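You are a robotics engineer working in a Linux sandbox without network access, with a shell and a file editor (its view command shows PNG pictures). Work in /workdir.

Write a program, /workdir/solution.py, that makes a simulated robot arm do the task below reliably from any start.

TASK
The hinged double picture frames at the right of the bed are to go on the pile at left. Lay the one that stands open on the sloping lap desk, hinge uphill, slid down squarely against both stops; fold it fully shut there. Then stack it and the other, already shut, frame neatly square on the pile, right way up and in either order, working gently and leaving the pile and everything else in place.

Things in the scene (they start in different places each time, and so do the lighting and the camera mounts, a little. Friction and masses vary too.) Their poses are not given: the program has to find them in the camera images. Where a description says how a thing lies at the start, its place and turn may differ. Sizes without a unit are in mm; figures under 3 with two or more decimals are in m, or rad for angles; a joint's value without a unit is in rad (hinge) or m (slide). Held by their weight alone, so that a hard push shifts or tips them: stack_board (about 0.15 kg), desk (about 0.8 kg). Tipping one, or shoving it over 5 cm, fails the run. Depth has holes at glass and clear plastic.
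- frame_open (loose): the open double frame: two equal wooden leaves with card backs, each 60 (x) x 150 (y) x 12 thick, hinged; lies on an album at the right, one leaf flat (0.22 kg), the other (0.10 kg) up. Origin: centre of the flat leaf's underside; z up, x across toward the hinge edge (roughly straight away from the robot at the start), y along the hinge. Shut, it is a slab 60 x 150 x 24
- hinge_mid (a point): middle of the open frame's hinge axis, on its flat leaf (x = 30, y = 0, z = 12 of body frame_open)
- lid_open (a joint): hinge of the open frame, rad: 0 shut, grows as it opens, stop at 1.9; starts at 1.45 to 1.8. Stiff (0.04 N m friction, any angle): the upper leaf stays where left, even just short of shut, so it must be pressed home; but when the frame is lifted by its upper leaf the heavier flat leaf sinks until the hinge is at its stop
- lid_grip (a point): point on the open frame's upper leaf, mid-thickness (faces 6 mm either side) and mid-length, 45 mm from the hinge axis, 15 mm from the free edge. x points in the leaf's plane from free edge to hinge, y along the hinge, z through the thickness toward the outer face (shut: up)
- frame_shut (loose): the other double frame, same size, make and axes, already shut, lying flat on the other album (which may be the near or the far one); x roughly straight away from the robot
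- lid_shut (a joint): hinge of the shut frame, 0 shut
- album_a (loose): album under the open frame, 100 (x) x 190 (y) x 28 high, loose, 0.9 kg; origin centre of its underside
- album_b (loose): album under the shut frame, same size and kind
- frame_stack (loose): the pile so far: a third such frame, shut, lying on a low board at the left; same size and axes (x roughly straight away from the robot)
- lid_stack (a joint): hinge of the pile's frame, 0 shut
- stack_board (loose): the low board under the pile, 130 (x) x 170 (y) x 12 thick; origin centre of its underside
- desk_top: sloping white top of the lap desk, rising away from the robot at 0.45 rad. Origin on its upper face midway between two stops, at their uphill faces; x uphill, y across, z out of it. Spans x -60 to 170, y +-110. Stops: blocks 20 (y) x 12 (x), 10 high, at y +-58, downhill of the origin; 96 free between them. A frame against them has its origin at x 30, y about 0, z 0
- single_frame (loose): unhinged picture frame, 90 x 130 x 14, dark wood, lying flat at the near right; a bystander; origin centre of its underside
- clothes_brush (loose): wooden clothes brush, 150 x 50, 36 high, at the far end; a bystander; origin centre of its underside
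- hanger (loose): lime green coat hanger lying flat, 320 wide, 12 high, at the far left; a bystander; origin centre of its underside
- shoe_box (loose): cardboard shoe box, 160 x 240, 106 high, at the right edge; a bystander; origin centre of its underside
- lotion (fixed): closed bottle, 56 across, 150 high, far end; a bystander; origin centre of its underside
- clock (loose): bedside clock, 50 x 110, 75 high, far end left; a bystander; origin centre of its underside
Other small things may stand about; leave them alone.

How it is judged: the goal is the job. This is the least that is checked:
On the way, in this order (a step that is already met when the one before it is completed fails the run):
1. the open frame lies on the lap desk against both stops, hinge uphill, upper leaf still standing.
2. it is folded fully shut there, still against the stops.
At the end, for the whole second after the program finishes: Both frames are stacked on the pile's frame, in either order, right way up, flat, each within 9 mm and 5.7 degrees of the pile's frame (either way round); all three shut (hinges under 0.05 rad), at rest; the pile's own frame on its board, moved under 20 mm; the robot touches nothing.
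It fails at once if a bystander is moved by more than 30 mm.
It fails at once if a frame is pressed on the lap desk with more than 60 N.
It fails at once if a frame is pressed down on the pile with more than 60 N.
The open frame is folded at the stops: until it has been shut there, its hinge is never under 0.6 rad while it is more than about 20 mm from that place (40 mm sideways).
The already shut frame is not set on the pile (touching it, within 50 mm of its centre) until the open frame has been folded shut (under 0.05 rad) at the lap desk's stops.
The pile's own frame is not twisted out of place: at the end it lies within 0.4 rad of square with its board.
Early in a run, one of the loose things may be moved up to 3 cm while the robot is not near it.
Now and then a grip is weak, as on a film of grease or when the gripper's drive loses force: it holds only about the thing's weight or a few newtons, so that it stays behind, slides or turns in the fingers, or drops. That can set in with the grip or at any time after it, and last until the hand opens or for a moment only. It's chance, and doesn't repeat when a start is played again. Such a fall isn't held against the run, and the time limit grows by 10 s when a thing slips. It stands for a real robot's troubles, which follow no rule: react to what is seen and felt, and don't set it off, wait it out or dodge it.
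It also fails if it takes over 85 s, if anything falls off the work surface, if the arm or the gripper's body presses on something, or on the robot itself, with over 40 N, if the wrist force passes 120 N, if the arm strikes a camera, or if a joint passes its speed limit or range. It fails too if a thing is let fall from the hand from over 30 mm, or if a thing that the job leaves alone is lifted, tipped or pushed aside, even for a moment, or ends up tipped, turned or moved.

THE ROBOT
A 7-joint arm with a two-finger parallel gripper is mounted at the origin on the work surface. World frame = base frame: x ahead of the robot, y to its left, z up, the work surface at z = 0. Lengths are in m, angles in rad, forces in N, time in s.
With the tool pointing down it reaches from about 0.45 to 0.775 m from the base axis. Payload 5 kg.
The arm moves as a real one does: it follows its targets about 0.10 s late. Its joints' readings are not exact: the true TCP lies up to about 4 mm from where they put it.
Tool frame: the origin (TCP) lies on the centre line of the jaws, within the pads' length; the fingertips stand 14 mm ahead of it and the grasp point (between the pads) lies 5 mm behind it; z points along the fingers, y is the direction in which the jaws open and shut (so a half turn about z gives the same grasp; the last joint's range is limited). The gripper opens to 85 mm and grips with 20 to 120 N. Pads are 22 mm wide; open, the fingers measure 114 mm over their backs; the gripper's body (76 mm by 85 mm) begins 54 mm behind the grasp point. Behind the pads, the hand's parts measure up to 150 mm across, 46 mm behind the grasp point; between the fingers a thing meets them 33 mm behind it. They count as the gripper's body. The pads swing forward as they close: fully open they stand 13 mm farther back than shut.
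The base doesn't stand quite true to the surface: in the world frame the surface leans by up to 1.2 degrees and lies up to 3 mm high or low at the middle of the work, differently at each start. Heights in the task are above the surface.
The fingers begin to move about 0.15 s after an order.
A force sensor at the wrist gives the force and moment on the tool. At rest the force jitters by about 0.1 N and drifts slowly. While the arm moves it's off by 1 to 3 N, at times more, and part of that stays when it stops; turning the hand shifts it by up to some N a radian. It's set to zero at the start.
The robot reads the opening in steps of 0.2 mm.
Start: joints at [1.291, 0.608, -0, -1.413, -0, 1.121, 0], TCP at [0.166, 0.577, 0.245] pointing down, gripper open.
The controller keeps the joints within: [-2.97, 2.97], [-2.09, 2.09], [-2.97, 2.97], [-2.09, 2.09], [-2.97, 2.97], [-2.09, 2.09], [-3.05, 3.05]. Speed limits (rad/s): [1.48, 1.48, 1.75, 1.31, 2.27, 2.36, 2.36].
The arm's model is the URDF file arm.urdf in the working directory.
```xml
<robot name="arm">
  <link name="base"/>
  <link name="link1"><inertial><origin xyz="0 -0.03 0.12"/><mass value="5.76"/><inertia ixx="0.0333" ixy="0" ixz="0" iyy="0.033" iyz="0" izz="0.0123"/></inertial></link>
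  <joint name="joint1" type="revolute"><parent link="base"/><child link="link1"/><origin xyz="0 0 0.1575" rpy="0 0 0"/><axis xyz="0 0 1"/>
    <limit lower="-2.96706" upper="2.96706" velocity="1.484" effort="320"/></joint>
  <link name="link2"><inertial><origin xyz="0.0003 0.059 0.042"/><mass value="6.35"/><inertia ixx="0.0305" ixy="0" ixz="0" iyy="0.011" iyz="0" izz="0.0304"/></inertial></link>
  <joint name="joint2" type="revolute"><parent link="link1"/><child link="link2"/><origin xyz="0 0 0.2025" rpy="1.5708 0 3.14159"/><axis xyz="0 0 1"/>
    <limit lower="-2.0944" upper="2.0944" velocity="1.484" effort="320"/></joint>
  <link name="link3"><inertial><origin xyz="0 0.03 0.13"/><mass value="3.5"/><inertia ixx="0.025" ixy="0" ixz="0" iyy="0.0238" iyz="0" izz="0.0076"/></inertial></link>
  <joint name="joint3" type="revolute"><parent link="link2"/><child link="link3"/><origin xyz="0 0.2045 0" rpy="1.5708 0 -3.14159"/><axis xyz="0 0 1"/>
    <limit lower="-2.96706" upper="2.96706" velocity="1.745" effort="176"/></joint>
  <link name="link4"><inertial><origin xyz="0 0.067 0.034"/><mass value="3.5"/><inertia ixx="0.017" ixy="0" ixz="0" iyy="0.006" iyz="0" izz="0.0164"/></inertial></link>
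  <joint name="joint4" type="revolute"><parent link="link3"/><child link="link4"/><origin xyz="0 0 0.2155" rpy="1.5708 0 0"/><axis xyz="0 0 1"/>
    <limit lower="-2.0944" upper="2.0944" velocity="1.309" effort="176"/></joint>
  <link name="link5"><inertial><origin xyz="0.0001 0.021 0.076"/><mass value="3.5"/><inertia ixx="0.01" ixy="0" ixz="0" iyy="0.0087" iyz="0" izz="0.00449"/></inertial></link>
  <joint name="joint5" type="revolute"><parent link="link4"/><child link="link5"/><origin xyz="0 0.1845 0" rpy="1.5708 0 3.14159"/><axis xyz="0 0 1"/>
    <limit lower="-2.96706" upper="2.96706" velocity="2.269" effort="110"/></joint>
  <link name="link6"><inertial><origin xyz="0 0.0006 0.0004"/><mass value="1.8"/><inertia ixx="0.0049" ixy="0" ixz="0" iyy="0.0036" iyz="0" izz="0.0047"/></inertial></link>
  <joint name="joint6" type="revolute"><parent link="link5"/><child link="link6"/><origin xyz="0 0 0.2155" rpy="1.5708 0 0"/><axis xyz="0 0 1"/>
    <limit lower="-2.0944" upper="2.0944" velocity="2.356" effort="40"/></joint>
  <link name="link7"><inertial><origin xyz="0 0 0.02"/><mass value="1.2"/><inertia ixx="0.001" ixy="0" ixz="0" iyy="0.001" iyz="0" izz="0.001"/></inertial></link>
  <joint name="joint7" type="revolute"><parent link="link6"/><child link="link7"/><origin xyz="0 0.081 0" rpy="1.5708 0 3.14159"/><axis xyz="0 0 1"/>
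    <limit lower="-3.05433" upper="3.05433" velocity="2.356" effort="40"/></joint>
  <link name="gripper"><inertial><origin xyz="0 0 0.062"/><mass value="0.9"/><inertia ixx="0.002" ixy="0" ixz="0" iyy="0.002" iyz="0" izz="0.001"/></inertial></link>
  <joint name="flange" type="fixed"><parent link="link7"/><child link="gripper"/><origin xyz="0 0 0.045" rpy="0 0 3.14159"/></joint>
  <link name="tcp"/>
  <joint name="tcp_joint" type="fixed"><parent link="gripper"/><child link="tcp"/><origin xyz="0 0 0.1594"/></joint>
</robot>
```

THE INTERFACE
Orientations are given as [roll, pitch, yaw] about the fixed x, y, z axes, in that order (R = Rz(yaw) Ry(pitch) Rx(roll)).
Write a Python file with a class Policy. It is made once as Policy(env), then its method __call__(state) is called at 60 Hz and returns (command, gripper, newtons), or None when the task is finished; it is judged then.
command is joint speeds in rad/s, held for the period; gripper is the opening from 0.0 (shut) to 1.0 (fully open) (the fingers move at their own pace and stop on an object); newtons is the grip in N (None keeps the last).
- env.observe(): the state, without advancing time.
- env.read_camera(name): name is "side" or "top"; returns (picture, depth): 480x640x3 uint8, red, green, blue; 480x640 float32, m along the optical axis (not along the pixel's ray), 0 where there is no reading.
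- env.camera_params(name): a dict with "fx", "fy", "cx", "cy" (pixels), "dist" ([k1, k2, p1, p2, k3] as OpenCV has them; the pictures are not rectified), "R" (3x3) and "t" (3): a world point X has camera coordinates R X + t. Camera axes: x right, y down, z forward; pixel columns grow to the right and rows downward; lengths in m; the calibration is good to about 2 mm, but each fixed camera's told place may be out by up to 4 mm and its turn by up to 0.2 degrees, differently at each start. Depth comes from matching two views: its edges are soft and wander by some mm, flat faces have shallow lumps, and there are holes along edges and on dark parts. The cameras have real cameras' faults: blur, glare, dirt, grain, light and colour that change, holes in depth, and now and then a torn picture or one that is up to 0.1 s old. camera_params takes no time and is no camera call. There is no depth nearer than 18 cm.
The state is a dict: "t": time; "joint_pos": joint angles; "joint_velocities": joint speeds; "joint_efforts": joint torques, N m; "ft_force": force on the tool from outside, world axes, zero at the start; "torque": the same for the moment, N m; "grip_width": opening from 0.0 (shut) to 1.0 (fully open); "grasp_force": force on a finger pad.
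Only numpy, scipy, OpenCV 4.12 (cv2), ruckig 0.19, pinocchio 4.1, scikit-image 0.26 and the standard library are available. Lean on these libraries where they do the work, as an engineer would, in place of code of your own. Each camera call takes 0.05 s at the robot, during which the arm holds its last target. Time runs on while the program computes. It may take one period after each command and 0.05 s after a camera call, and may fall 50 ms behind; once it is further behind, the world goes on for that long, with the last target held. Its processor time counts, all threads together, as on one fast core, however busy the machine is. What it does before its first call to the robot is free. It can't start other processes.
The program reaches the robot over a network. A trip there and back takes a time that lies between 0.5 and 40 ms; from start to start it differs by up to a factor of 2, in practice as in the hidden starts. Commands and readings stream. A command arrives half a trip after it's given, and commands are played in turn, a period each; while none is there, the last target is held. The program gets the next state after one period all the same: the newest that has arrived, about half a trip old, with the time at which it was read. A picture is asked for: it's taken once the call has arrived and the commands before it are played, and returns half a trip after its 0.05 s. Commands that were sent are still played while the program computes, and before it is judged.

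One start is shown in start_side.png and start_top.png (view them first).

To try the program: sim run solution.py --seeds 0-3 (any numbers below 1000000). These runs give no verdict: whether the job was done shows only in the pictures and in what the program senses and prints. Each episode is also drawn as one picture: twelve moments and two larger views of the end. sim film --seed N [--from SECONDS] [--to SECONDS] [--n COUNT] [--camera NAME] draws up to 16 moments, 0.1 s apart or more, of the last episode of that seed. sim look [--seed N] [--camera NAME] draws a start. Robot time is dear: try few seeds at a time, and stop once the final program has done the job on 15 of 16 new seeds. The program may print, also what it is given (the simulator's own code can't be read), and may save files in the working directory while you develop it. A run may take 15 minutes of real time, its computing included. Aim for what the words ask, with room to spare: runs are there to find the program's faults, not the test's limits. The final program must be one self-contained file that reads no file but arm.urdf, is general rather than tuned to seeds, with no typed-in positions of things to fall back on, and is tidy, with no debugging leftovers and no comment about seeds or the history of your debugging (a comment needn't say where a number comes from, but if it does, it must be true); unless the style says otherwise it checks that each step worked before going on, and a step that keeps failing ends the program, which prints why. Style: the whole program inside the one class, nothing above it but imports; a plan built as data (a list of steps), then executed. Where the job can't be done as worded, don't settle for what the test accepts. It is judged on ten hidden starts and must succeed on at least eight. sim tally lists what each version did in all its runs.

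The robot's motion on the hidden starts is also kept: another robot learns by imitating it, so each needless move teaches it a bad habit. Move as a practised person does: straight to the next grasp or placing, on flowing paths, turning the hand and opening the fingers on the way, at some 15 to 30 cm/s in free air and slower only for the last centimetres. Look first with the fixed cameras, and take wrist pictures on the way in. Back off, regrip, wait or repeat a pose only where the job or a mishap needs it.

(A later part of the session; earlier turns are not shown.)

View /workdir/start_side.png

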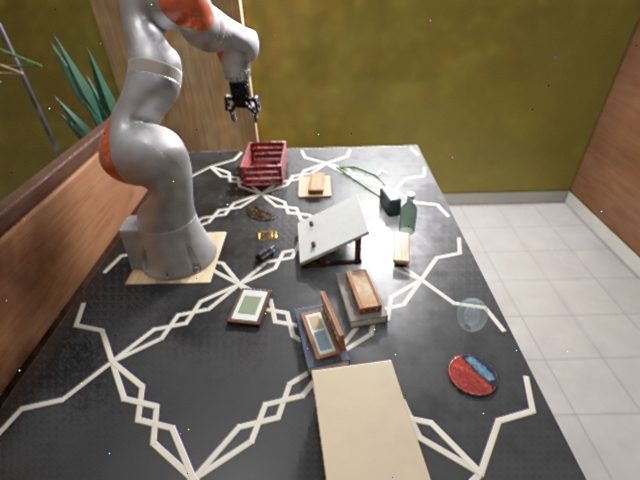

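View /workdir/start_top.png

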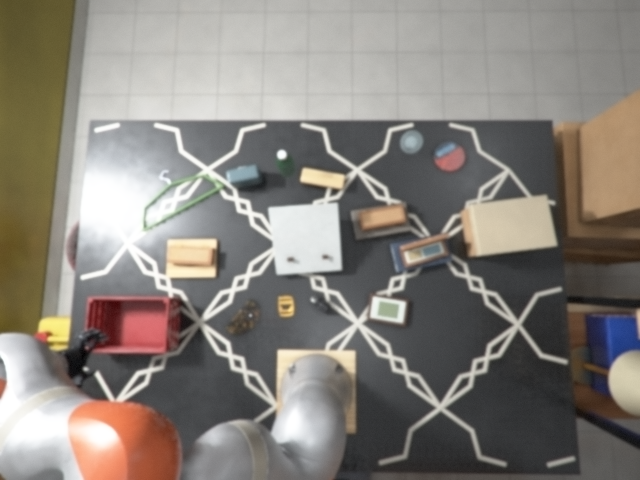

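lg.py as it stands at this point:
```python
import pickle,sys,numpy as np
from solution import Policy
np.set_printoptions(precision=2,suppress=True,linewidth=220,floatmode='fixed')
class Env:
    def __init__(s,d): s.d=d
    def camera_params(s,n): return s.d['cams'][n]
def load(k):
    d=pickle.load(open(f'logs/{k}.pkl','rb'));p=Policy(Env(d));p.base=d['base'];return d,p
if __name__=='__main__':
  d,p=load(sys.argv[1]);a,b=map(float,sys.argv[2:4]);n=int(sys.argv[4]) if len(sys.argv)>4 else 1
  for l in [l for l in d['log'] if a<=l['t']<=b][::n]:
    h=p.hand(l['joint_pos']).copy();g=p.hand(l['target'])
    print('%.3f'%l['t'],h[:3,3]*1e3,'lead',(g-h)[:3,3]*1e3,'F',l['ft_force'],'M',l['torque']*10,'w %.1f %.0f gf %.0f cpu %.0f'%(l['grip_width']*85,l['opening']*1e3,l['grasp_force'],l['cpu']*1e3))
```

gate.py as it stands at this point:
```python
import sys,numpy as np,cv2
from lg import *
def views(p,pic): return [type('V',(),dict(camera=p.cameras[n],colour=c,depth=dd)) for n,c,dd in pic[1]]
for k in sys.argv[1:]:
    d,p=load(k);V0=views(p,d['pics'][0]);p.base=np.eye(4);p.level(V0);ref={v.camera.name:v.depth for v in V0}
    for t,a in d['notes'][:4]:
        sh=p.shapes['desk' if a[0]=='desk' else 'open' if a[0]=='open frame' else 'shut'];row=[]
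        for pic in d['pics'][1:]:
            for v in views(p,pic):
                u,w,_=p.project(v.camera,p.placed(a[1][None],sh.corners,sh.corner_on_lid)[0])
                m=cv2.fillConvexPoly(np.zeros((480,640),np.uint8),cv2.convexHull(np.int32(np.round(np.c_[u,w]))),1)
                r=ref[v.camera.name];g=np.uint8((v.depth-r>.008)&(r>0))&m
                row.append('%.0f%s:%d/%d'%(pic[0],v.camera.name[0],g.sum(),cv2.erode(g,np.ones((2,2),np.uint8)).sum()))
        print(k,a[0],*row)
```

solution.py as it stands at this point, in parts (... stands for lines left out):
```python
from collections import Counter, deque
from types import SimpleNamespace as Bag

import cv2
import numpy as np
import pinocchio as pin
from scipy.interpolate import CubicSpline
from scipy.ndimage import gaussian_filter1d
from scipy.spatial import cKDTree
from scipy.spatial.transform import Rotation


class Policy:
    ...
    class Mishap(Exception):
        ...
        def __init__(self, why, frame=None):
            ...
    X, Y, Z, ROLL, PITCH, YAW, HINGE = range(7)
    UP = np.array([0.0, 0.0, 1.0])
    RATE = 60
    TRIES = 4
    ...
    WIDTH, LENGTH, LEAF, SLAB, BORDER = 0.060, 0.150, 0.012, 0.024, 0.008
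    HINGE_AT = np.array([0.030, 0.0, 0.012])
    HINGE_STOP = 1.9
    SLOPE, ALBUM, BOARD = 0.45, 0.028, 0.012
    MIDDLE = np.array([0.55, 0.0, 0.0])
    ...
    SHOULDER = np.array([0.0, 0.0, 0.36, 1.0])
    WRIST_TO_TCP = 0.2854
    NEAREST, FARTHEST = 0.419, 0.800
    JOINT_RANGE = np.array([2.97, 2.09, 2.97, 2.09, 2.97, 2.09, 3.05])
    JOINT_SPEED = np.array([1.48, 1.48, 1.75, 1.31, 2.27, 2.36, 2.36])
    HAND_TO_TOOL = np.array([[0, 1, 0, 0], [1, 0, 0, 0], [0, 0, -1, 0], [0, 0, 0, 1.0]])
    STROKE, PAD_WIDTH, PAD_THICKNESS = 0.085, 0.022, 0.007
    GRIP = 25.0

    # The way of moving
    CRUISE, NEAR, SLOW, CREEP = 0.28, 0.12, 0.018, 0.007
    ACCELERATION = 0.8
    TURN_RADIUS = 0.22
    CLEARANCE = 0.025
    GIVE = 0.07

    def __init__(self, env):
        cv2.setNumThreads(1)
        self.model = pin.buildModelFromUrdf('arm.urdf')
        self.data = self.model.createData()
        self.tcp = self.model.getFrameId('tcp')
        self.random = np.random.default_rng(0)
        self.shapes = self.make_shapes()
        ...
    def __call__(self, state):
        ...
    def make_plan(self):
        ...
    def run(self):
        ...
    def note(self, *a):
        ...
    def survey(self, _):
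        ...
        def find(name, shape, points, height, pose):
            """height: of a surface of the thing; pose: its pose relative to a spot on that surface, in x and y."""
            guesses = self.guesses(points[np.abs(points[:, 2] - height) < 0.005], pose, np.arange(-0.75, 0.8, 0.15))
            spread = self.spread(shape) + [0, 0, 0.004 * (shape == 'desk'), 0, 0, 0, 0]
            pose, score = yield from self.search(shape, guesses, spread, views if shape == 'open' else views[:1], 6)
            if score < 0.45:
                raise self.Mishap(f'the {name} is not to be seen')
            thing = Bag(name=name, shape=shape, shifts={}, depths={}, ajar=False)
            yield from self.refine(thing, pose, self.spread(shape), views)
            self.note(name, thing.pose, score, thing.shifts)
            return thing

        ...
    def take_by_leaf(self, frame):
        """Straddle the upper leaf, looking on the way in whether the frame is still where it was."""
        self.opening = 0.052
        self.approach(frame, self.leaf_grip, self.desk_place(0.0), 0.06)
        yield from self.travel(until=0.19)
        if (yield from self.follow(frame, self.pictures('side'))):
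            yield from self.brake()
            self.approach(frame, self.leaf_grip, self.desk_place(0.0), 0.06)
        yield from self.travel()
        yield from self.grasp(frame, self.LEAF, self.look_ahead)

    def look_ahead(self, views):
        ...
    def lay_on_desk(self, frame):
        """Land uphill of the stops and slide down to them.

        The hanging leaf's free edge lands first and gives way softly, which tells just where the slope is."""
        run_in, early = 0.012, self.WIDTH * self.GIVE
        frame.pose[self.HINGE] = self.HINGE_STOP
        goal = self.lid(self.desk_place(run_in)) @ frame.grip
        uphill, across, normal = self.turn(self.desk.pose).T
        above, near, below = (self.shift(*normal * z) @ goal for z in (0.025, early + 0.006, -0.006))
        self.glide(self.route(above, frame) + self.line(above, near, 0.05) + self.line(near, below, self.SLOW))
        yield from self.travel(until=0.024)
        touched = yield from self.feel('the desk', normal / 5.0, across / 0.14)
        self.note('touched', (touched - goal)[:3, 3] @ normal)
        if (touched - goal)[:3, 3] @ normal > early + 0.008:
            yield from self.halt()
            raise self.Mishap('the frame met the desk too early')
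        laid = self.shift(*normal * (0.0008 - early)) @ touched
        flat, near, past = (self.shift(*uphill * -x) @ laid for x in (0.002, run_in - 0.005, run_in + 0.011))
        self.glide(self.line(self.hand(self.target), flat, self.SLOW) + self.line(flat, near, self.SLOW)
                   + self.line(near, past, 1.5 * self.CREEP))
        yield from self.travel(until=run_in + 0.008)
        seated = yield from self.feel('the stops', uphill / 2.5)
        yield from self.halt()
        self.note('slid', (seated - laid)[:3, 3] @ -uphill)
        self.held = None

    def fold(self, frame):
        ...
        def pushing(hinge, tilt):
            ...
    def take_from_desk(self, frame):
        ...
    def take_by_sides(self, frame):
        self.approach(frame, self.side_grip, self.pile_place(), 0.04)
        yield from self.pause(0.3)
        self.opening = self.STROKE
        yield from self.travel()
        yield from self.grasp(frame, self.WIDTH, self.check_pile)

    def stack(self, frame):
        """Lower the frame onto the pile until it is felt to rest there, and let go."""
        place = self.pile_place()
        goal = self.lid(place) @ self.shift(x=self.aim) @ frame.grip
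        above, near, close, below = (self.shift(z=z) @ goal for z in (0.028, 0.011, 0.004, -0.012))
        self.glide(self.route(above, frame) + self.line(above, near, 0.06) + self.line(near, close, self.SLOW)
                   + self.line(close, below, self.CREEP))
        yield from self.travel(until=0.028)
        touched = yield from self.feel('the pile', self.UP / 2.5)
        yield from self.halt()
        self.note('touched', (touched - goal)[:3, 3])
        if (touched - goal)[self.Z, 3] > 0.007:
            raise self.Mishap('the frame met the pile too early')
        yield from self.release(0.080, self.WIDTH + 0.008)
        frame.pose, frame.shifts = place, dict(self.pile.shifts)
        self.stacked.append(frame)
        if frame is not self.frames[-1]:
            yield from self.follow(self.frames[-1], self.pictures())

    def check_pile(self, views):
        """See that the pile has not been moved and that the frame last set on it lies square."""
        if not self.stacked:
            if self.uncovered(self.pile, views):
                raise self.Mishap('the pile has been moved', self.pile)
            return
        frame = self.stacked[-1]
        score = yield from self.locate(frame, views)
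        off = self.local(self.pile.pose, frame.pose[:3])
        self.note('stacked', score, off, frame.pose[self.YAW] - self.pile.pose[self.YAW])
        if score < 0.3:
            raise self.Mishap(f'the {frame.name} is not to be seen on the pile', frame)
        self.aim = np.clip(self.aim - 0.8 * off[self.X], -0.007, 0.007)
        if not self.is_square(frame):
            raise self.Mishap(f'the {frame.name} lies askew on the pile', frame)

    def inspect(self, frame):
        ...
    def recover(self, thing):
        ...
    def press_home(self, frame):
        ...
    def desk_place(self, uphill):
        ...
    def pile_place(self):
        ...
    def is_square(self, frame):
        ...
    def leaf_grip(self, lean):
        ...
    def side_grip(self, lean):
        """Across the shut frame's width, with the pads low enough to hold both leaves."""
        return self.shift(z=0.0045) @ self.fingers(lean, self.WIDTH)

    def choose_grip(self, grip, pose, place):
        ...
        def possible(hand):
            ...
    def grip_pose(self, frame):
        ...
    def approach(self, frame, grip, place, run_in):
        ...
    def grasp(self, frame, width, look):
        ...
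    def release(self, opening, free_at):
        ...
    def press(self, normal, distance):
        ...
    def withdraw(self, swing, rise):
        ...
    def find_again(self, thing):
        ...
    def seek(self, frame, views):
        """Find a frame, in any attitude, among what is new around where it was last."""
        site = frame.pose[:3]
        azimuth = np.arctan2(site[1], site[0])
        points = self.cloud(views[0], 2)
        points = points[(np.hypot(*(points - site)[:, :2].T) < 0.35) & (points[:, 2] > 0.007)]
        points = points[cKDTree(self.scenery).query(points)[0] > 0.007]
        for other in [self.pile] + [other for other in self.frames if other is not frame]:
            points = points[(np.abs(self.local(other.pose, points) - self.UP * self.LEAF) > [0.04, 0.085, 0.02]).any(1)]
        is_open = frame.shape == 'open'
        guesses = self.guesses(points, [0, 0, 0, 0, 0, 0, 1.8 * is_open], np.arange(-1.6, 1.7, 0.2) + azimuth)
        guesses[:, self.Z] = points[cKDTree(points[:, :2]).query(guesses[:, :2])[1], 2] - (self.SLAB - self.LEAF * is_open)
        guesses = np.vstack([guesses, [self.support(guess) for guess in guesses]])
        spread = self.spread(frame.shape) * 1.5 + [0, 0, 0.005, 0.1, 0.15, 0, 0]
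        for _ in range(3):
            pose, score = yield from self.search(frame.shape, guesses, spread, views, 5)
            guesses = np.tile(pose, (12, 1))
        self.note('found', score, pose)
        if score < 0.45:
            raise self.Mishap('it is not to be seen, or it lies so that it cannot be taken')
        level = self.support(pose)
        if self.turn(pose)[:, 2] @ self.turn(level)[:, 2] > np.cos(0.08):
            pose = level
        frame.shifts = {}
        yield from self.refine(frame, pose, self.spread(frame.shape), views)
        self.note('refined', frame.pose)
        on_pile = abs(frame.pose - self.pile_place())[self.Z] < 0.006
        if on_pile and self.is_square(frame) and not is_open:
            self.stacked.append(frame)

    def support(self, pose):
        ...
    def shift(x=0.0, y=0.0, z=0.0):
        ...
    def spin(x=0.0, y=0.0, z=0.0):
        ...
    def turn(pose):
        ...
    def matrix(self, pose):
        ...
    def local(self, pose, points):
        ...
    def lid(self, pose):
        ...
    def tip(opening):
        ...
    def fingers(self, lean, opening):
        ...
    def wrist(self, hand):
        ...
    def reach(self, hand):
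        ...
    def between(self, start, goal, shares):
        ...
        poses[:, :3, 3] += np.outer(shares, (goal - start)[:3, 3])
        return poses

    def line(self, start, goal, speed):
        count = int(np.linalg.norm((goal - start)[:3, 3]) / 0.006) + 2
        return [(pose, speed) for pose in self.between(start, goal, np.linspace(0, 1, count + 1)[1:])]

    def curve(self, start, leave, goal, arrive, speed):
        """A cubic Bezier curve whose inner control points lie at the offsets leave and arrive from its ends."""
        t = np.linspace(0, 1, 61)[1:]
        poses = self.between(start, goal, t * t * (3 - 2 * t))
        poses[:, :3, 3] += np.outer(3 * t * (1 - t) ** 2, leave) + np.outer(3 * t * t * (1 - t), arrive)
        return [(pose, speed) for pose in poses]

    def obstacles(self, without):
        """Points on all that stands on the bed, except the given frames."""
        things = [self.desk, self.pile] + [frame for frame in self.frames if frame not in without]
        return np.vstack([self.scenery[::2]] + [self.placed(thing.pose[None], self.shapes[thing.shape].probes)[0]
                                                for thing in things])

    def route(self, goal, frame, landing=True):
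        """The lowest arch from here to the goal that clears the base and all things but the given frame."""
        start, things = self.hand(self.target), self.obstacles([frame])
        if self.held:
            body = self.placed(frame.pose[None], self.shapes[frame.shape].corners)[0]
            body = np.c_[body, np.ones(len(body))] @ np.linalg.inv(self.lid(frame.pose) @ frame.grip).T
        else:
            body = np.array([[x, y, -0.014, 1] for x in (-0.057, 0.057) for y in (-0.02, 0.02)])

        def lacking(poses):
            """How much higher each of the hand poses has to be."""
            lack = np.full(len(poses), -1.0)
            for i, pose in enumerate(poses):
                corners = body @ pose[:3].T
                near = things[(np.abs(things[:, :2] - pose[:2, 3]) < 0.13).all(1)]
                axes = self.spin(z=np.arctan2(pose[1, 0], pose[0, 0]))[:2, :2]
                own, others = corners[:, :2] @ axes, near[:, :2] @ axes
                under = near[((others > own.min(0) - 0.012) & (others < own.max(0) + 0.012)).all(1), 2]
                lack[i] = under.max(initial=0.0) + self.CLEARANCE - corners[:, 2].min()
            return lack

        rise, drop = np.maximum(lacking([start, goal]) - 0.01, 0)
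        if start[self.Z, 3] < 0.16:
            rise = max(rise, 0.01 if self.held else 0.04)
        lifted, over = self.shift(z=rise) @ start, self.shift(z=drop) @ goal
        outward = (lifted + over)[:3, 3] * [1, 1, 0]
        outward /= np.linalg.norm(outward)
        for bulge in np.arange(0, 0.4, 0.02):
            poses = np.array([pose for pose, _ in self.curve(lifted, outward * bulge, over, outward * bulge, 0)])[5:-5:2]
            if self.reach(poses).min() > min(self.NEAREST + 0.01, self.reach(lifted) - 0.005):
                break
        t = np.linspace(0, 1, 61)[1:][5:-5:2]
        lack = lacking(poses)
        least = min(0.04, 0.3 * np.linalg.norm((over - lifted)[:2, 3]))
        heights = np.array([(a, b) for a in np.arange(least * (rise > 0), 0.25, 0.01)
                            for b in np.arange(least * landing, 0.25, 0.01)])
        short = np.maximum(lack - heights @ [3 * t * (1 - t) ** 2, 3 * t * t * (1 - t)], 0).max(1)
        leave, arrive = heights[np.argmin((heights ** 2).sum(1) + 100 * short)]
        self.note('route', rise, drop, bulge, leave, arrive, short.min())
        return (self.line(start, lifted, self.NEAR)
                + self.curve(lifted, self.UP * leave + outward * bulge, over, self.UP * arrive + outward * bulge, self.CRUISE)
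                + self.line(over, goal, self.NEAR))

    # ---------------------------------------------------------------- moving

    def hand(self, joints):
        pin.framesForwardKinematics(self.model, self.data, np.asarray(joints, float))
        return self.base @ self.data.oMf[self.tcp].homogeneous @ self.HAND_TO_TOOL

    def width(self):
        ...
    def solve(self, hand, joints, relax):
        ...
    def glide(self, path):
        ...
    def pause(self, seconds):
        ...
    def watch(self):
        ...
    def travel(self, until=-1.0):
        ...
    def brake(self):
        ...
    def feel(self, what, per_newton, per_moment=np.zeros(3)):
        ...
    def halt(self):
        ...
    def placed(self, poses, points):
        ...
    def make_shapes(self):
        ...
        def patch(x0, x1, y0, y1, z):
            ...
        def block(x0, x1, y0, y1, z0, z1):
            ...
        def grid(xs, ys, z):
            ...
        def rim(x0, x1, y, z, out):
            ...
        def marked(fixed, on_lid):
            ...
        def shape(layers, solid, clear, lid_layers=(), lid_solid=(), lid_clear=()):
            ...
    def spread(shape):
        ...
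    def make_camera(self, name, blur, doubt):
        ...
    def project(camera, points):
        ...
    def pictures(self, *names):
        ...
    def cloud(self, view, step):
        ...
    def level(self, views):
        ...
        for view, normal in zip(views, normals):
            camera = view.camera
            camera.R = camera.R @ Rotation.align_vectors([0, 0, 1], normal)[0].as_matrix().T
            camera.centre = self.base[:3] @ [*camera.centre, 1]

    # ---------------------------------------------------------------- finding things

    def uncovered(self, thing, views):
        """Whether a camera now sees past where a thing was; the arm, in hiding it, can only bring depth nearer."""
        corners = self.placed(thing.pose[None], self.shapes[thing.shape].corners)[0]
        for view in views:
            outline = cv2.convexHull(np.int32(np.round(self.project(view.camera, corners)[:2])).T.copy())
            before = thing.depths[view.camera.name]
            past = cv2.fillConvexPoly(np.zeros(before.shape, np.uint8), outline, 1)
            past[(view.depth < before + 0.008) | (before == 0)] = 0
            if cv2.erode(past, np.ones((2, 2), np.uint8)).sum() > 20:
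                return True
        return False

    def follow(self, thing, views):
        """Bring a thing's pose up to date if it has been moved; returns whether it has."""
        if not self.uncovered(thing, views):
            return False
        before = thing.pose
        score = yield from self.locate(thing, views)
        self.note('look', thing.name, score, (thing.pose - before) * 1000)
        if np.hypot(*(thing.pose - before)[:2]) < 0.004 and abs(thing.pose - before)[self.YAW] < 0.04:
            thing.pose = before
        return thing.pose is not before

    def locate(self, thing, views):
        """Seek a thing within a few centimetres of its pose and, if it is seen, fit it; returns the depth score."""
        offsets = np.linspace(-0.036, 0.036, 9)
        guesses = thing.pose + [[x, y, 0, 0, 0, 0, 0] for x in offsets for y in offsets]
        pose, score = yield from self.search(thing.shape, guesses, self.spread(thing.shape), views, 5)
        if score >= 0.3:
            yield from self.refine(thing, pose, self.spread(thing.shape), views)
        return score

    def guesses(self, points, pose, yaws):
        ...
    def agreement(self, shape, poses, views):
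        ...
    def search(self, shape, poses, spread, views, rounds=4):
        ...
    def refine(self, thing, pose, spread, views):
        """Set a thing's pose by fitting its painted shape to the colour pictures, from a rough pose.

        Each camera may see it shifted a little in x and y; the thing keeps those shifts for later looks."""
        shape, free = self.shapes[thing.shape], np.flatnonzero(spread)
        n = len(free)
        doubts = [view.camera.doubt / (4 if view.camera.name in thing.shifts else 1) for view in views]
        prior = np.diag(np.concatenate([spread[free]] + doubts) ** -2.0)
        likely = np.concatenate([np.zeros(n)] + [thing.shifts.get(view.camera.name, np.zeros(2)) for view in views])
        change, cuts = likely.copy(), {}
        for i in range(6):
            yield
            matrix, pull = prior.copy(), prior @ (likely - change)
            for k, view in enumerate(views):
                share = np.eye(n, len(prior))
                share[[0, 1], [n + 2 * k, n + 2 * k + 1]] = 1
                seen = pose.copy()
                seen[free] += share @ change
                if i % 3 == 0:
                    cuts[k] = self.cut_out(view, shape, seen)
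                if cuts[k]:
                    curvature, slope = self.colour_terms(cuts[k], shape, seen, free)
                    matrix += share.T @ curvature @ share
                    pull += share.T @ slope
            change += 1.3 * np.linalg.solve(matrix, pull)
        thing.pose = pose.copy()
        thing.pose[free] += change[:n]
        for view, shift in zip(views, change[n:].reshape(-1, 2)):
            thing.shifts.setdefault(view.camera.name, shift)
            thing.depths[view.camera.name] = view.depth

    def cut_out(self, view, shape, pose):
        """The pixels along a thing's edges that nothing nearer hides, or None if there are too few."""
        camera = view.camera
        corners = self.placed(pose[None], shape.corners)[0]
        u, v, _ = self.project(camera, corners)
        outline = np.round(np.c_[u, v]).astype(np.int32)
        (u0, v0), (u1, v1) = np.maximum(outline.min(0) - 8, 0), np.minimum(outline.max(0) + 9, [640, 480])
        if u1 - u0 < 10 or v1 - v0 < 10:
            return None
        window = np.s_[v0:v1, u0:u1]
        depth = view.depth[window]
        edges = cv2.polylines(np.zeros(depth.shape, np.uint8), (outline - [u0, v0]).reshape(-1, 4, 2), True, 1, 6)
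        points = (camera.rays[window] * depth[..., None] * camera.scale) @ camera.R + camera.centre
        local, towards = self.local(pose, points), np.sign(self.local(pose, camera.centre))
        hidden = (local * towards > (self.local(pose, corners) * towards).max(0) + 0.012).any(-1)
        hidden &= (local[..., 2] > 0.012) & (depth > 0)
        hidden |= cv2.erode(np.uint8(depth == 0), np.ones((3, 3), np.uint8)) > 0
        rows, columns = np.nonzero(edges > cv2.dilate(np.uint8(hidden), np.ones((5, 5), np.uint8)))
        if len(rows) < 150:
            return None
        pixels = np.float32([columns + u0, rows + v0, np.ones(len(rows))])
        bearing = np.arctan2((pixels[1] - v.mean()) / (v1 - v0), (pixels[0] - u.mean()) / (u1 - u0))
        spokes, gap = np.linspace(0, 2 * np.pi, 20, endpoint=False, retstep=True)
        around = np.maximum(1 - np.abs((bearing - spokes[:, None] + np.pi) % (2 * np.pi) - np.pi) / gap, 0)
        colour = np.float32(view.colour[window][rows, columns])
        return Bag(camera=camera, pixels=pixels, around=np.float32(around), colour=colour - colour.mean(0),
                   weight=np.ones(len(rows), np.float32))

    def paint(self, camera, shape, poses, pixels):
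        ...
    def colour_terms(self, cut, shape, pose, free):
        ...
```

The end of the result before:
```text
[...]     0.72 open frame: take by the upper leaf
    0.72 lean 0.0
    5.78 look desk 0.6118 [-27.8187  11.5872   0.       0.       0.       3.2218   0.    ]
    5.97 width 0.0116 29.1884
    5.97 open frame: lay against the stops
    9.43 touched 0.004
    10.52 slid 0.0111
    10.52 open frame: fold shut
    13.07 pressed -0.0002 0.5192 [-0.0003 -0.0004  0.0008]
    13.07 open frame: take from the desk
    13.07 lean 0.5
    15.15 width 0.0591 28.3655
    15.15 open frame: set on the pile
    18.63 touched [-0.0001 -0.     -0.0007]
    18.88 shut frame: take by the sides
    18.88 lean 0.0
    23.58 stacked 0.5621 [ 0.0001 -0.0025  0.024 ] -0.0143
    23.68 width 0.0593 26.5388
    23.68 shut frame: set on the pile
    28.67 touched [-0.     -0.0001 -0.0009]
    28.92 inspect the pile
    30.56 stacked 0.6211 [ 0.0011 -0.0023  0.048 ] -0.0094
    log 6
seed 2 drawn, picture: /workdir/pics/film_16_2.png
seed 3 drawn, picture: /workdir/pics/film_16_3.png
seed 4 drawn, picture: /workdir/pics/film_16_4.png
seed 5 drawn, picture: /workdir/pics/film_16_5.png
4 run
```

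```bash
cd /workdir; for s in 2 3 4 5 7; do sim film --seed $s --from 0 --to 6 --n 16 --camera top; done; cat > endv.py <<'E'
import sys,numpy as np,cv2
from lg import *
T=[]
for k in sys.argv[1:]:
    d,p=load(k);pile=[a[1] for t,a in d['notes'] if a[0]=='pile'][-1];r=[]
    for n,c,_ in d['pics'][-1][1]:
        u,v,_=p.project(p.cameras[n],pile[None,:3]+[0,0,.04]);u,v=int(u[0]),int(v[0]);h=40 if n=='top' else 30
        r.append(cv2.resize(c[v-h:v+h,u-h:u+h,::-1],(240,240),interpolation=cv2.INTER_CUBIC))
    im=np.hstack(r).copy();cv2.putText(im,k,(5,20),0,.7,(0,255,255),2);T.append(im)
while len(T)%4:T.append(T[0]*0)
cv2.imwrite('s.png',np.vstack([np.hstack(T[i:i+4]) for i in range(0,len(T),4)]))
E
python3 endv.py 4 7 5 6
```

View /workdir/s.png

```text
picture: /workdir/pics/part_1_2.png
picture: /workdir/pics/part_2_3.png
picture: /workdir/pics/part_3_4.png
picture: /workdir/pics/part_4_5.png
picture: /workdir/pics/part_5_7.png
```

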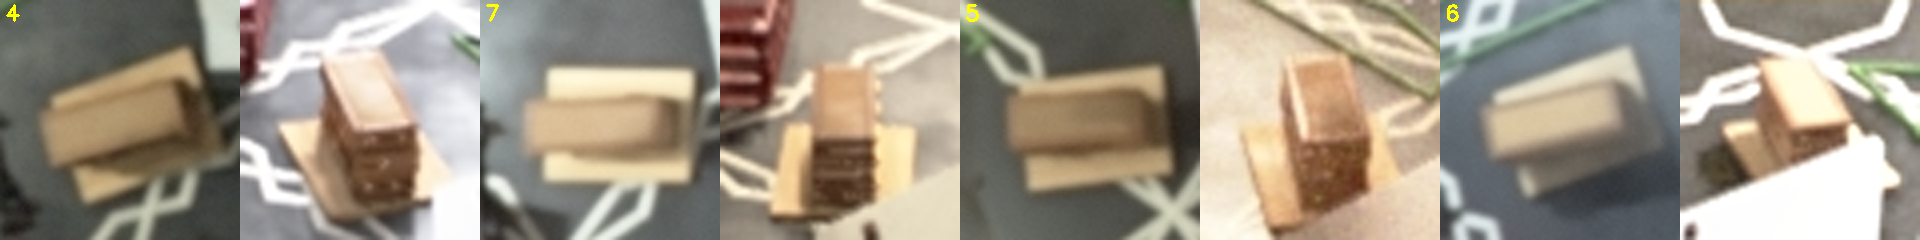

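```bash
cd /workdir; python3 - <<'E'
import cv2,numpy as np
rows=[]
for f in ['1_2','2_3','3_4','4_5','5_7']:
    im=cv2.imread(f'pics/part_{f}.png');h,w=im.shape[0]//4,im.shape[1]//4
    t=[im[i//4*h:(i//4+1)*h,i%4*w:(i%4+1)*w][70:150,100:180].astype(int) for i in range(16)]
    rows.append(np.hstack([np.abs(x-t[0]).astype(np.uint8) for x in t]))
cv2.imwrite('t.png',cv2.resize(np.vstack(rows),None,fx=1.5,fy=1.5))
E
```

View /workdir/t.png

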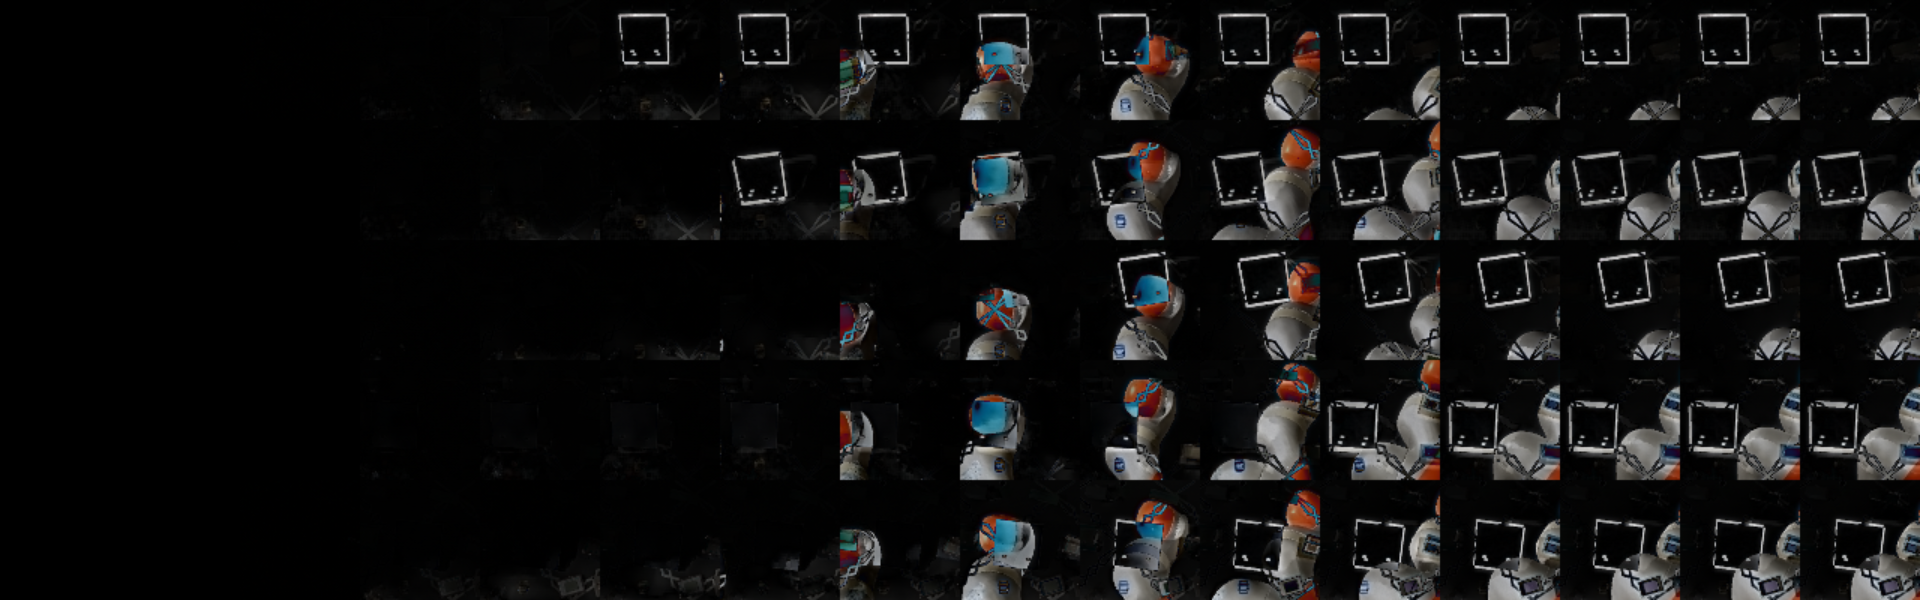

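```bash
cd /workdir; python3 - <<'E'
s=open('solution.py').read()
def rep(a,b):
    global s
    assert a in s,a
    s=s.replace(a,b)
def cut(a,b,new):
    global s
    i=s.index(a);j=s.index(b,i);s=s[:i]+new+s[j:]
cut("        goal = self.lid(self.desk_place(run_in))","        yield from self.travel(until=0.024)",'''
        def head_for_desk():
            goal = self.lid(self.desk_place(run_in)) @ frame.grip
            normal = self.turn(self.desk.pose)[:, 2]
            above, near, below = (self.shift(*normal * z) @ goal for z in (0.025, early + 0.007, -0.006))
            self.glide(self.route(above, frame) + self.line(above, near, 0.05) + self.line(near, below, self.SLOW))
            return goal

        goal = head_for_desk()
        yield from self.travel(until=0.075)
        if self.uncovered(self.desk, self.pictures('side')):
            yield from self.brake()
            yield from self.follow(self.desk, self.pictures())
            goal = head_for_desk()
        uphill, across, normal = self.turn(self.desk.pose).T
''')
cut("    def uncovered","    def follow",'''    def remember(self, thing, view):
        """Keep the depths at which a camera sees the thing itself."""
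        corners = self.placed(thing.pose[None], self.shapes[thing.shape].corners)[0]
        window, points = self.window(view, corners)
        local, own = self.local(thing.pose, points), self.local(thing.pose, corners)
        inside = ((local > own.min(0) - [0.004, 0.004, 0]) & (local < own.max(0) + 0.004)).all(-1)
        thing.depths[view.camera.name] = window, np.where(inside, view.depth[window], np.inf)

    def uncovered(self, thing, views):
        """Whether a camera now sees past where a thing was; the arm, in hiding it, can only bring depth nearer."""
        for view in views:
            window, before = thing.depths[view.camera.name]
            past = np.uint8(view.depth[window] > before + 0.008)
            if cv2.erode(past, np.ones((2, 2), np.uint8)).sum() > 20:
                return True
        return False

''')
rep("            thing.depths[view.camera.name] = view.depth\n","            self.remember(thing, view)\n")
cut("    def cut_out","        local, towards =",'''    def window(self, view, corners):
        """The part of a picture around some corners, and the points seen in it."""
        camera = view.camera
        u, v, _ = self.project(camera, corners)
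        low = np.clip(np.int32([v.min(), u.min()]) - 8, 0, [470, 630])
        high = np.clip(np.int32([v.max(), u.max()]) + 10, 10, [480, 640])
        window = np.s_[low[0]:high[0], low[1]:high[1]]
        return window, (camera.rays[window] * view.depth[window][..., None] * camera.scale) @ camera.R + camera.centre

    def cut_out(self, view, shape, pose):
        """The pixels along a thing's edges that nothing nearer hides, or None if there are too few."""
        camera = view.camera
        corners = self.placed(pose[None], shape.corners)[0]
        window, points = self.window(view, corners)
        depth, origin = view.depth[window], [window[1].start, window[0].start]
        outline = np.transpose(self.project(camera, corners)[:2]) - origin
        edges = cv2.polylines(np.zeros(depth.shape, np.uint8), np.int32(outline.round(), order='C').reshape(-1, 4, 2), True, 1, 6)
''')
rep("np.int32(outline.round(), order='C').reshape(-1, 4, 2)","outline.round().astype(np.int32, order='C').reshape(-1, 4, 2)")
rep("pixels = np.float32([columns + u0, rows + v0, np.ones(len(rows))])","pixels = np.float32([columns + origin[0], rows + origin[1], np.ones(len(rows))])")
rep("bearing = np.arctan2((pixels[1] - v.mean()) / (v1 - v0), (pixels[0] - u.mean()) / (u1 - u0))","bearing = np.arctan2(rows / depth.shape[0] - 0.5, columns / depth.shape[1] - 0.5)")
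rep("self.shift(z=0.0045)","self.shift(z=0.0055)")
rep("""        if score >= 0.3:
""","""        score = max(self.agreement(self.shapes[thing.shape], pose[None], [view])[0] for view in views)
        if score >= self.SEEN:
""")
rep("pose, score = yield from self.search(thing.shape, guesses, self.spread(thing.shape), views, 5)","pose, _ = yield from self.search(thing.shape, guesses, self.spread(thing.shape), views, 5)")
rep("score < 0.3:","score < self.SEEN:");rep("score < 0.45:","score < self.SEEN:")
rep("    TRIES = 4\n","    TRIES = 4\n    SEEN = 0.4\n")
open('solution.py','w').write(s)
E
cat > gate.py <<'E'
import sys,numpy as np,cv2
from lg import *
from types import SimpleNamespace as Bag
def views(p,pic): return [Bag(camera=p.cameras[n],colour=c,depth=dd) for n,c,dd in pic[1]]
def run(g):
    try:
        while 1: next(g)
    except StopIteration as e: return e.value
if __name__=='__main__':
  for k in sys.argv[1:]:
    d,p=load(k);p.base=np.eye(4);p.pictures=lambda *a:views(p,d['pics'][0]);run(p.survey(None))
    for th in [p.desk,p.pile]+p.frames:
        row=[]
        for pic in d['pics'][1:]:
            for v in views(p,pic):
                w,b=th.depths[v.camera.name];row.append('%.0f%s:%d'%(pic[0],v.camera.name[0],cv2.erode(np.uint8(v.depth[w]>b+.008),np.ones((2,2),np.uint8)).sum()))
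            if th is p.desk and len(pic[1])==2 and pic[0]<7: run(p.follow(th,views(p,pic)))
        print(k,th.name,*row)
E
python3 gate.py 2 3 4 5 6 7
cat > sp.py <<'E'
import sys,numpy as np,cv2
from lg import *
R=[]
for k in sys.argv[1:]:
    d,p=load(k);t=np.array([l['t'] for l in d['log']]);X=np.array([p.hand(l['joint_pos'])[:3,3] for l in d['log']]);F=np.array([np.linalg.norm(l['ft_force']) for l in d['log']])
    v=np.r_[0,0,0,np.linalg.norm(X[3:]-X[:-3],axis=1)/np.maximum(t[3:]-t[:-3],1e-3)];w=np.array([l['grip_width'] for l in d['log']])
    im=np.full((330,1900,3),255,np.uint8);sc=1880/max(t[-1],32)
    for s in range(int(t[-1])+1): cv2.line(im,(int(s*sc),0),(int(s*sc),330),(225,)*3);cv2.putText(im,str(s),(int(s*sc),12),0,.4,0)
    for y,c in((v*1000,(200,0,0)),(X[:,2]*1000,(0,150,0)),(F*8,(0,0,220)),(w*85,(150,150,150))): cv2.polylines(im,[np.int32(np.c_[t*sc,325-y])],False,c,1,16)
    R.append(im)
cv2.imwrite('t.png',np.vstack(R))
E
python3 sp.py 4 5 6 7
```

View /workdir/t.png

```text
2 desk 4s:41 5t:198 5s:0 8s:0 14t:7 14s:1 17t:8 17s:0 21s:0 22t:4 22s:2 26t:9 26s:7 29t:15 29s:3
2 pile 4s:0 5t:0 5s:0 8s:0 14t:0 14s:4 17t:0 17s:0 21s:0 22t:0 22s:0 26t:0 26s:0 29t:0 29s:0
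2 open frame 4s:41 5t:0 5s:2 8s:1128 14t:794 14s:1141 17t:743 17s:1089 21s:1110 22t:801 22s:1116 26t:822 26s:1117 29t:817 29s:1132
2 shut frame 4s:2 5t:0 5s:1 8s:0 14t:4 14s:0 17t:10 17s:0 21s:0 22t:0 22s:0 26t:831 26s:1170 29t:841 29s:1170
3 desk 4s:1607 6t:936 6s:1700 9s:0 15t:0 15s:3 17t:2 17s:13 21s:5 22t:2 22s:0 25t:6 25s:20 28t:6 28s:20
3 pile 4s:0 6t:0 6s:0 9s:0 15t:0 15s:0 17t:0 17s:0 21s:0 22t:0 22s:0 25t:0 25s:0 28t:0 28s:0
3 open frame 4s:11 6t:0 6s:2 9s:1281 15t:949 15s:1295 17t:833 17s:1291 21s:1286 22t:124 22s:1282 25t:865 25s:1287 28t:894 28s:1284
3 shut frame 4s:1 6t:0 6s:0 9s:6 15t:3 15s:5 17t:0 17s:11 21s:2 22t:0 22s:0 25t:723 25s:922 28t:724 28s:901
4 desk 4s:1610 6t:933 6s:1659 14t:6 14s:5 18t:1 18s:16 22t:4 22s:0 28t:7 28s:4
4 pile 4s:0 6t:1 6s:0 14t:0 14s:0 18t:0 18s:0 22t:0 22s:0 28t:0 28s:0
4 open frame 4s:11 6t:3 6s:0 14t:848 14s:1270 18t:818 18s:1288 22t:162 22s:1281 28t:887 28s:1281
4 shut frame 4s:1 6t:0 6s:0 14t:0 14s:4 18t:1 18s:2 22t:0 22s:0 28t:726 28s:911
5 desk 4s:1466 6t:1144 6s:246 13t:10 13s:3 17t:7 17s:0 21t:3 21s:0 27t:0 27s:1
5 pile 4s:0 6t:6 6s:0 13t:0 13s:0 17t:0 17s:0 21t:0 21s:0 27t:0 27s:0
5 open frame 4s:15 6t:0 6s:0 13t:741 13s:1399 17t:803 17s:1409 21t:139 21s:1396 27t:810 27s:1397
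5 shut frame 4s:0 6t:3 6s:0 13t:0 13s:0 17t:7 17s:0 21t:0 21s:0 27t:712 27s:1106
6 desk 4s:0 6t:348 6s:93 15t:2 15s:1 19t:13 19s:11 23t:8 23s:11 30t:1 30s:36
6 pile 4s:0 6t:0 6s:0 15t:2 15s:0 19t:0 19s:0 23t:0 23s:0 30t:0 30s:0
6 open frame 4s:6 6t:0 6s:2 15t:712 15s:1141 19t:718 19s:1150 23t:772 23s:1165 30t:682 30s:1152
6 shut frame 4s:0 6t:0 6s:1 15t:0 15s:0 19t:1 19s:0 23t:0 23s:0 30t:767 30s:1054
7 desk 4s:811 6t:2127 6s:781 15t:7 15s:1 19t:3 19s:6 23t:0 23s:5 29t:7 29s:2
7 pile 4s:2 6t:1 6s:1 15t:0 15s:0 19t:0 19s:0 23t:0 23s:0 29t:0 29s:0
7 open frame 4s:0 6t:0 6s:3 15t:805 15s:1610 19t:778 19s:1600 23t:710 23s:1602 29t:805 29s:1591
7 shut frame 4s:3 6t:0 6s:0 15t:2 15s:2 19t:0 19s:2 23t:4 23s:8 29t:775 29s:1472
```

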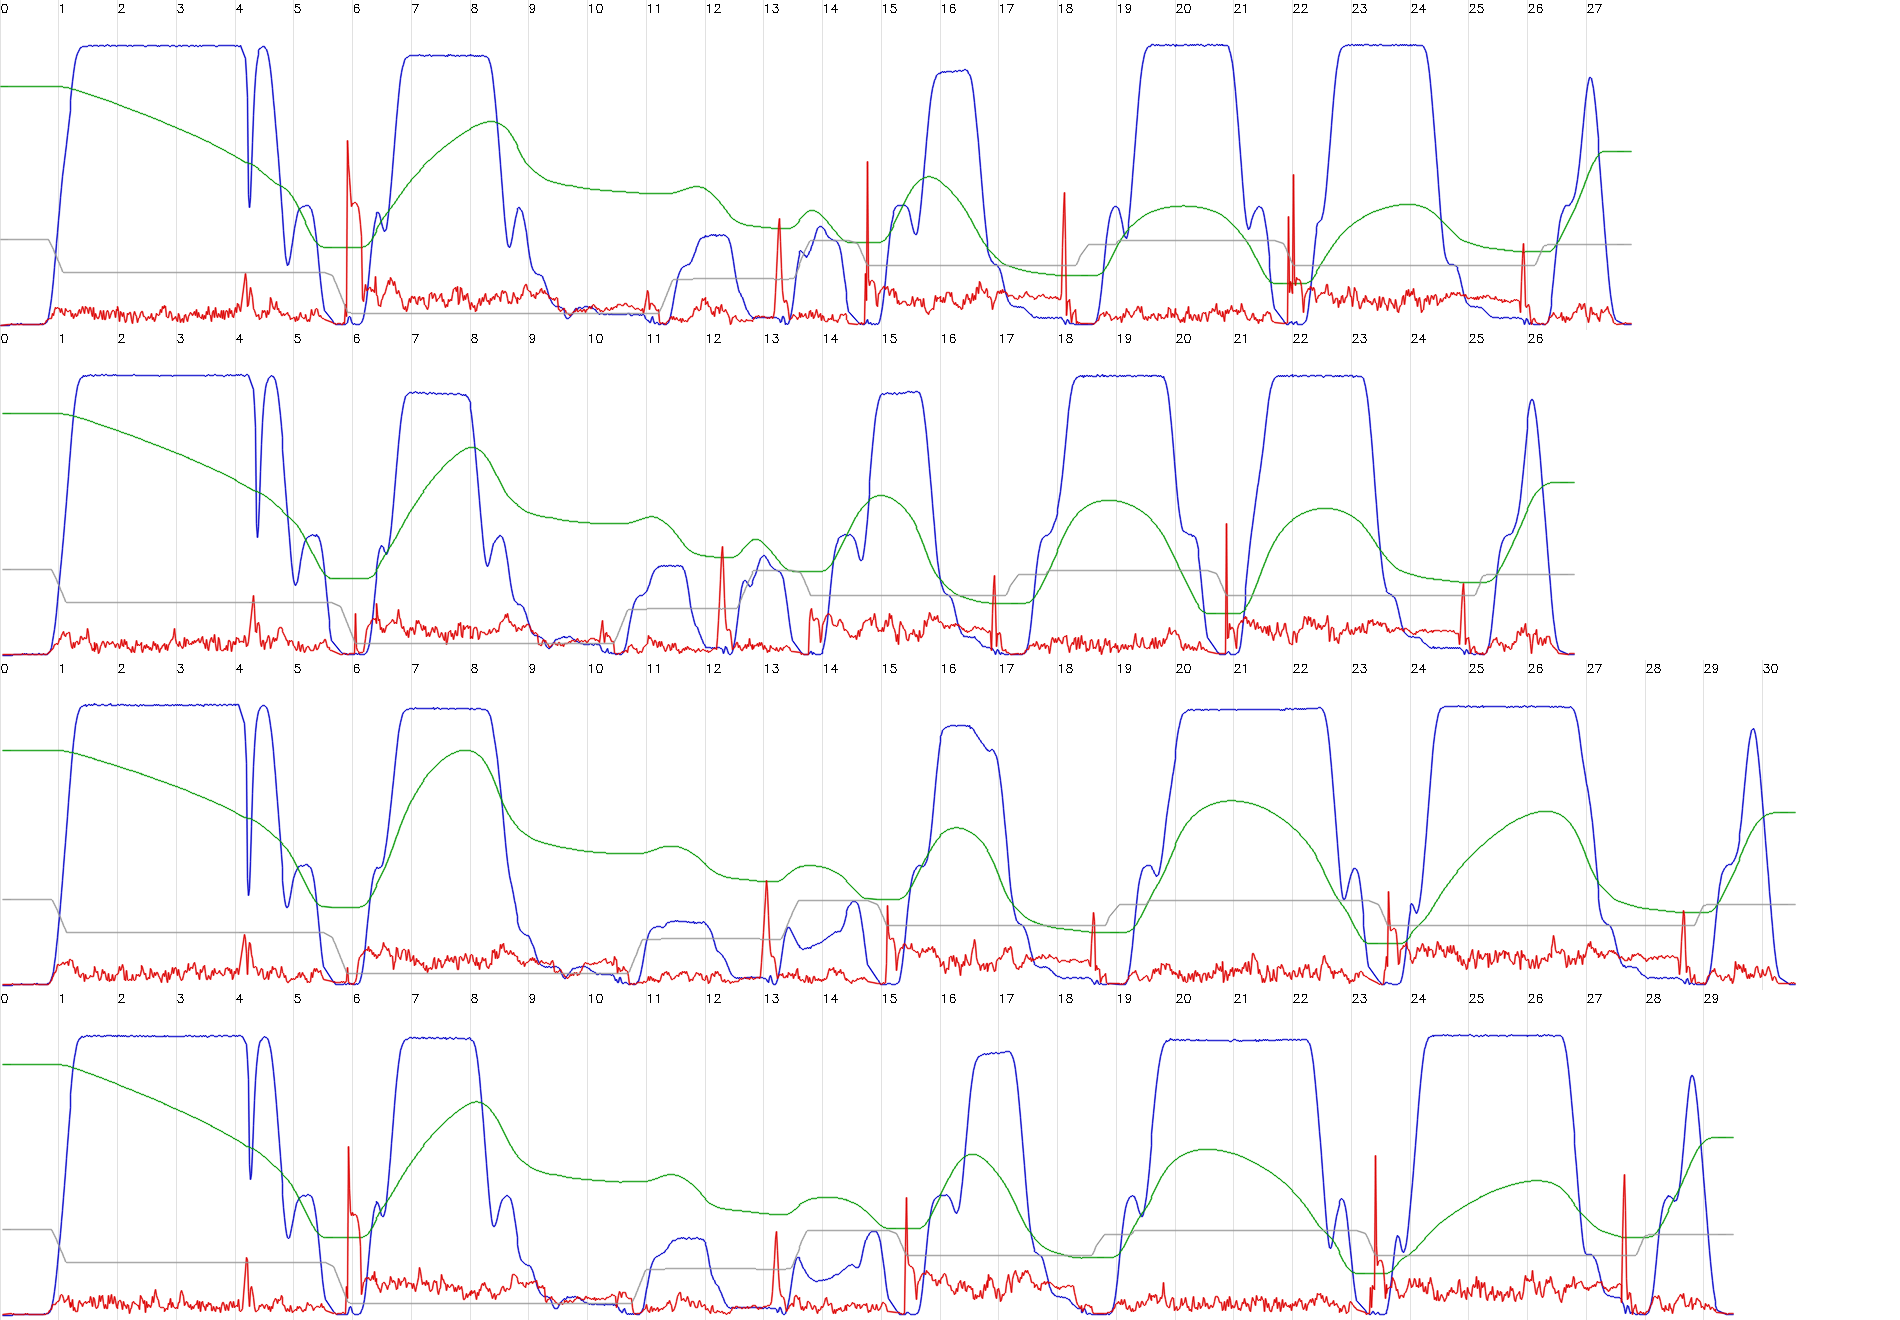

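```bash
cd /workdir; python3 - <<'E'
s=open('solution.py').read()
def rep(a,b):
    global s
    assert a in s,a
    s=s.replace(a,b)
def cut(a,b,new):
    global s
    i=s.index(a);j=s.index(b,i);s=s[:i]+new+s[j:]
cut("    def curve(self","    def obstacles",'''    def curve(self, start, leave, goal, arrive, speed, bulge=np.zeros(3)):
        """A quintic Bezier curve that sets out straight along leave, ends along -arrive and bulges between."""
        basis = self.BEZIER
        poses = self.between(start, goal, basis[:, 3:].sum(1))
        poses[:, :3, 3] += basis[:, 1:5] @ [leave / 2, leave + bulge, arrive + bulge, arrive / 2]
        return [(pose, speed) for pose in poses]

''')
rep("    GIVE = 0.07\n","    GIVE = 0.07\n    BEZIER = BPoly(np.eye(6)[:, None], [0, 1])(np.linspace(0, 1, 81)[1:])\n")
rep("import CubicSpline","import BPoly, CubicSpline")
cut("        rise, drop = np.maximum","    # ---------------------------------------------------------------- moving",'''        rise, drop = np.maximum(lacking([start, goal]) - self.CLEARANCE + 0.005, 0)
        is_low = self.held or start[self.Z, 3] < 0.16
        if is_low:
            rise = max(rise, 0.005 if self.held else 0.025)
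        lifted, over = self.shift(z=rise) @ start, self.shift(z=drop) @ goal
        outward = (lifted + over)[:3, 3] * [1, 1, 0]
        middle, flat = np.s_[13:-13:2], np.zeros(3)
        for bulge in np.outer(np.arange(0, 0.5, 0.02), outward / np.linalg.norm(outward)):
            poses = np.array([pose for pose, _ in self.curve(lifted, flat, over, flat, 0, bulge)])[middle]
            if self.reach(poses).min() > min(self.NEAREST + 0.01, self.reach(lifted) - 0.005):
                break
        least = min(0.085, 0.3 * np.linalg.norm((over - lifted)[:2, 3]))
        steps = np.arange(0, 0.2, 0.01)
        heights = np.array([(a, b) for a in steps + least * bool(is_low) for b in steps + least * landing])
        gained = heights @ [[0, 0.5, 1, 0, 0, 0], [0, 0, 0, 1, 0.5, 0]] @ self.BEZIER[middle].T
        short = np.maximum(lacking(poses) - gained, 0).max(1)
        leave, arrive = heights[np.argmin((heights ** 2).sum(1) + 100 * short)]
        self.note('route', rise, drop, bulge, leave, arrive, short.min())
        return (self.line(start, lifted, self.NEAR)
                + self.curve(lifted, self.UP * leave, over, self.UP * arrive, self.CRUISE, bulge)
                + self.line(over, goal, self.NEAR))

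''')
rep("yield from self.travel(until=0.19)","yield from self.travel(until=0.09)")
rep("self.leaf_grip, self.desk_place(0.0), 0.06)","self.leaf_grip, self.desk_place(0.0), 0.05)")
rep("self.side_grip, self.pile_place(), 0.04)","self.side_grip, self.pile_place(), 0.03)")
rep("for z in (0.025, early + 0.007, -0.006)","for z in (0.022, early + 0.007, -0.006)")
rep("for z in (0.028, 0.011, 0.004, -0.012)","for z in (0.022, 0.011, 0.004, -0.012)")
rep("yield from self.travel(until=0.075)","yield from self.travel(until=0.06)")
rep("""        if self.uncovered(self.desk, self.pictures('side')):""","""        if self.uncovered(self.desk, self.pictures('side')):""")
open('solution.py','w').write(s)
s=open('fake.py').read()
rep("    def check_pile","    def uncovered(s,t,v): return False\n    def check_pile")
open('fake.py','w').write(s)
E
python3 fake.py; python3 fake.py 6 | grep route
```

```text
0 25.4 qmax [1.291 0.959 0.306 2.075 0.154 1.121 2.219] v 0.58 acc [6.  2.4 5.5 2.7 1.7 4.7 3.3] cpu [0.017 0.021 0.025 0.031]
1 25.4 qmax [1.291 0.963 0.502 2.075 0.664 1.237 1.88 ] v 0.7 acc [6.4 2.6 4.2 3.  4.3 2.7 7.2] cpu [0.016 0.016 0.021 0.022]
2 24.9 qmax [1.291 0.888 0.201 2.034 0.166 1.125 2.179] v 0.42 acc [3.9 2.4 4.1 2.3 1.3 6.  2. ] cpu [0.019 0.02  0.026 0.026]
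3 27.6 qmax [1.291 1.053 0.546 2.076 0.834 1.378 2.299] v 0.7 acc [6.  2.8 3.5 3.3 4.  2.9 7.1] cpu [0.02  0.022 0.026 0.027]
4 24.9 qmax [1.291 1.06  0.197 1.984 0.13  1.251 2.231] v 0.62 acc [3.2 2.3 2.8 3.1 0.9 5.9 2.9] cpu [0.018 0.018 0.027 0.028]
5 27.3 qmax [1.291 1.106 0.443 2.076 0.711 1.331 2.19 ] v 0.7 acc [6.  2.7 3.8 4.  4.4 2.9 7. ] cpu [0.02  0.021 0.024 0.03 ]
6 27.7 qmax [1.291 1.021 0.753 2.075 0.66  1.189 2.331] v 0.7 acc [7.1 3.3 4.8 2.4 4.  1.9 7.2] cpu [0.021 0.022 0.028 0.029]
7 26.9 qmax [1.291 1.213 0.467 2.076 0.805 1.558 2.747] v 0.7 acc [5.9 2.8 3.4 4.3 4.2 3.  7.1] cpu [0.018 0.02  0.023 0.024]
0.53 route 0.0 0.0 [0.218 0.101 0.   ] 0.0 0.085 0.0
5.53 route 0.02581511329441404 0.019834383202422663 [ 0. -0.  0.] 0.085 0.085 0.0
13.43 route 0.03722527620481719 0.0 [0. 0. 0.] 0.085 0.085 0.0
17.35 route 0.03290138365240608 0.0 [0. 0. 0.] 0.085 0.175 0.0
21.60 route 0.005 0.0 [0. 0. 0.] 0.275 0.085 0.0
26.37 route 0.02864685878123863 0.0 [0. 0. 0.] 0.044563901738568355 0.02 0.0
```

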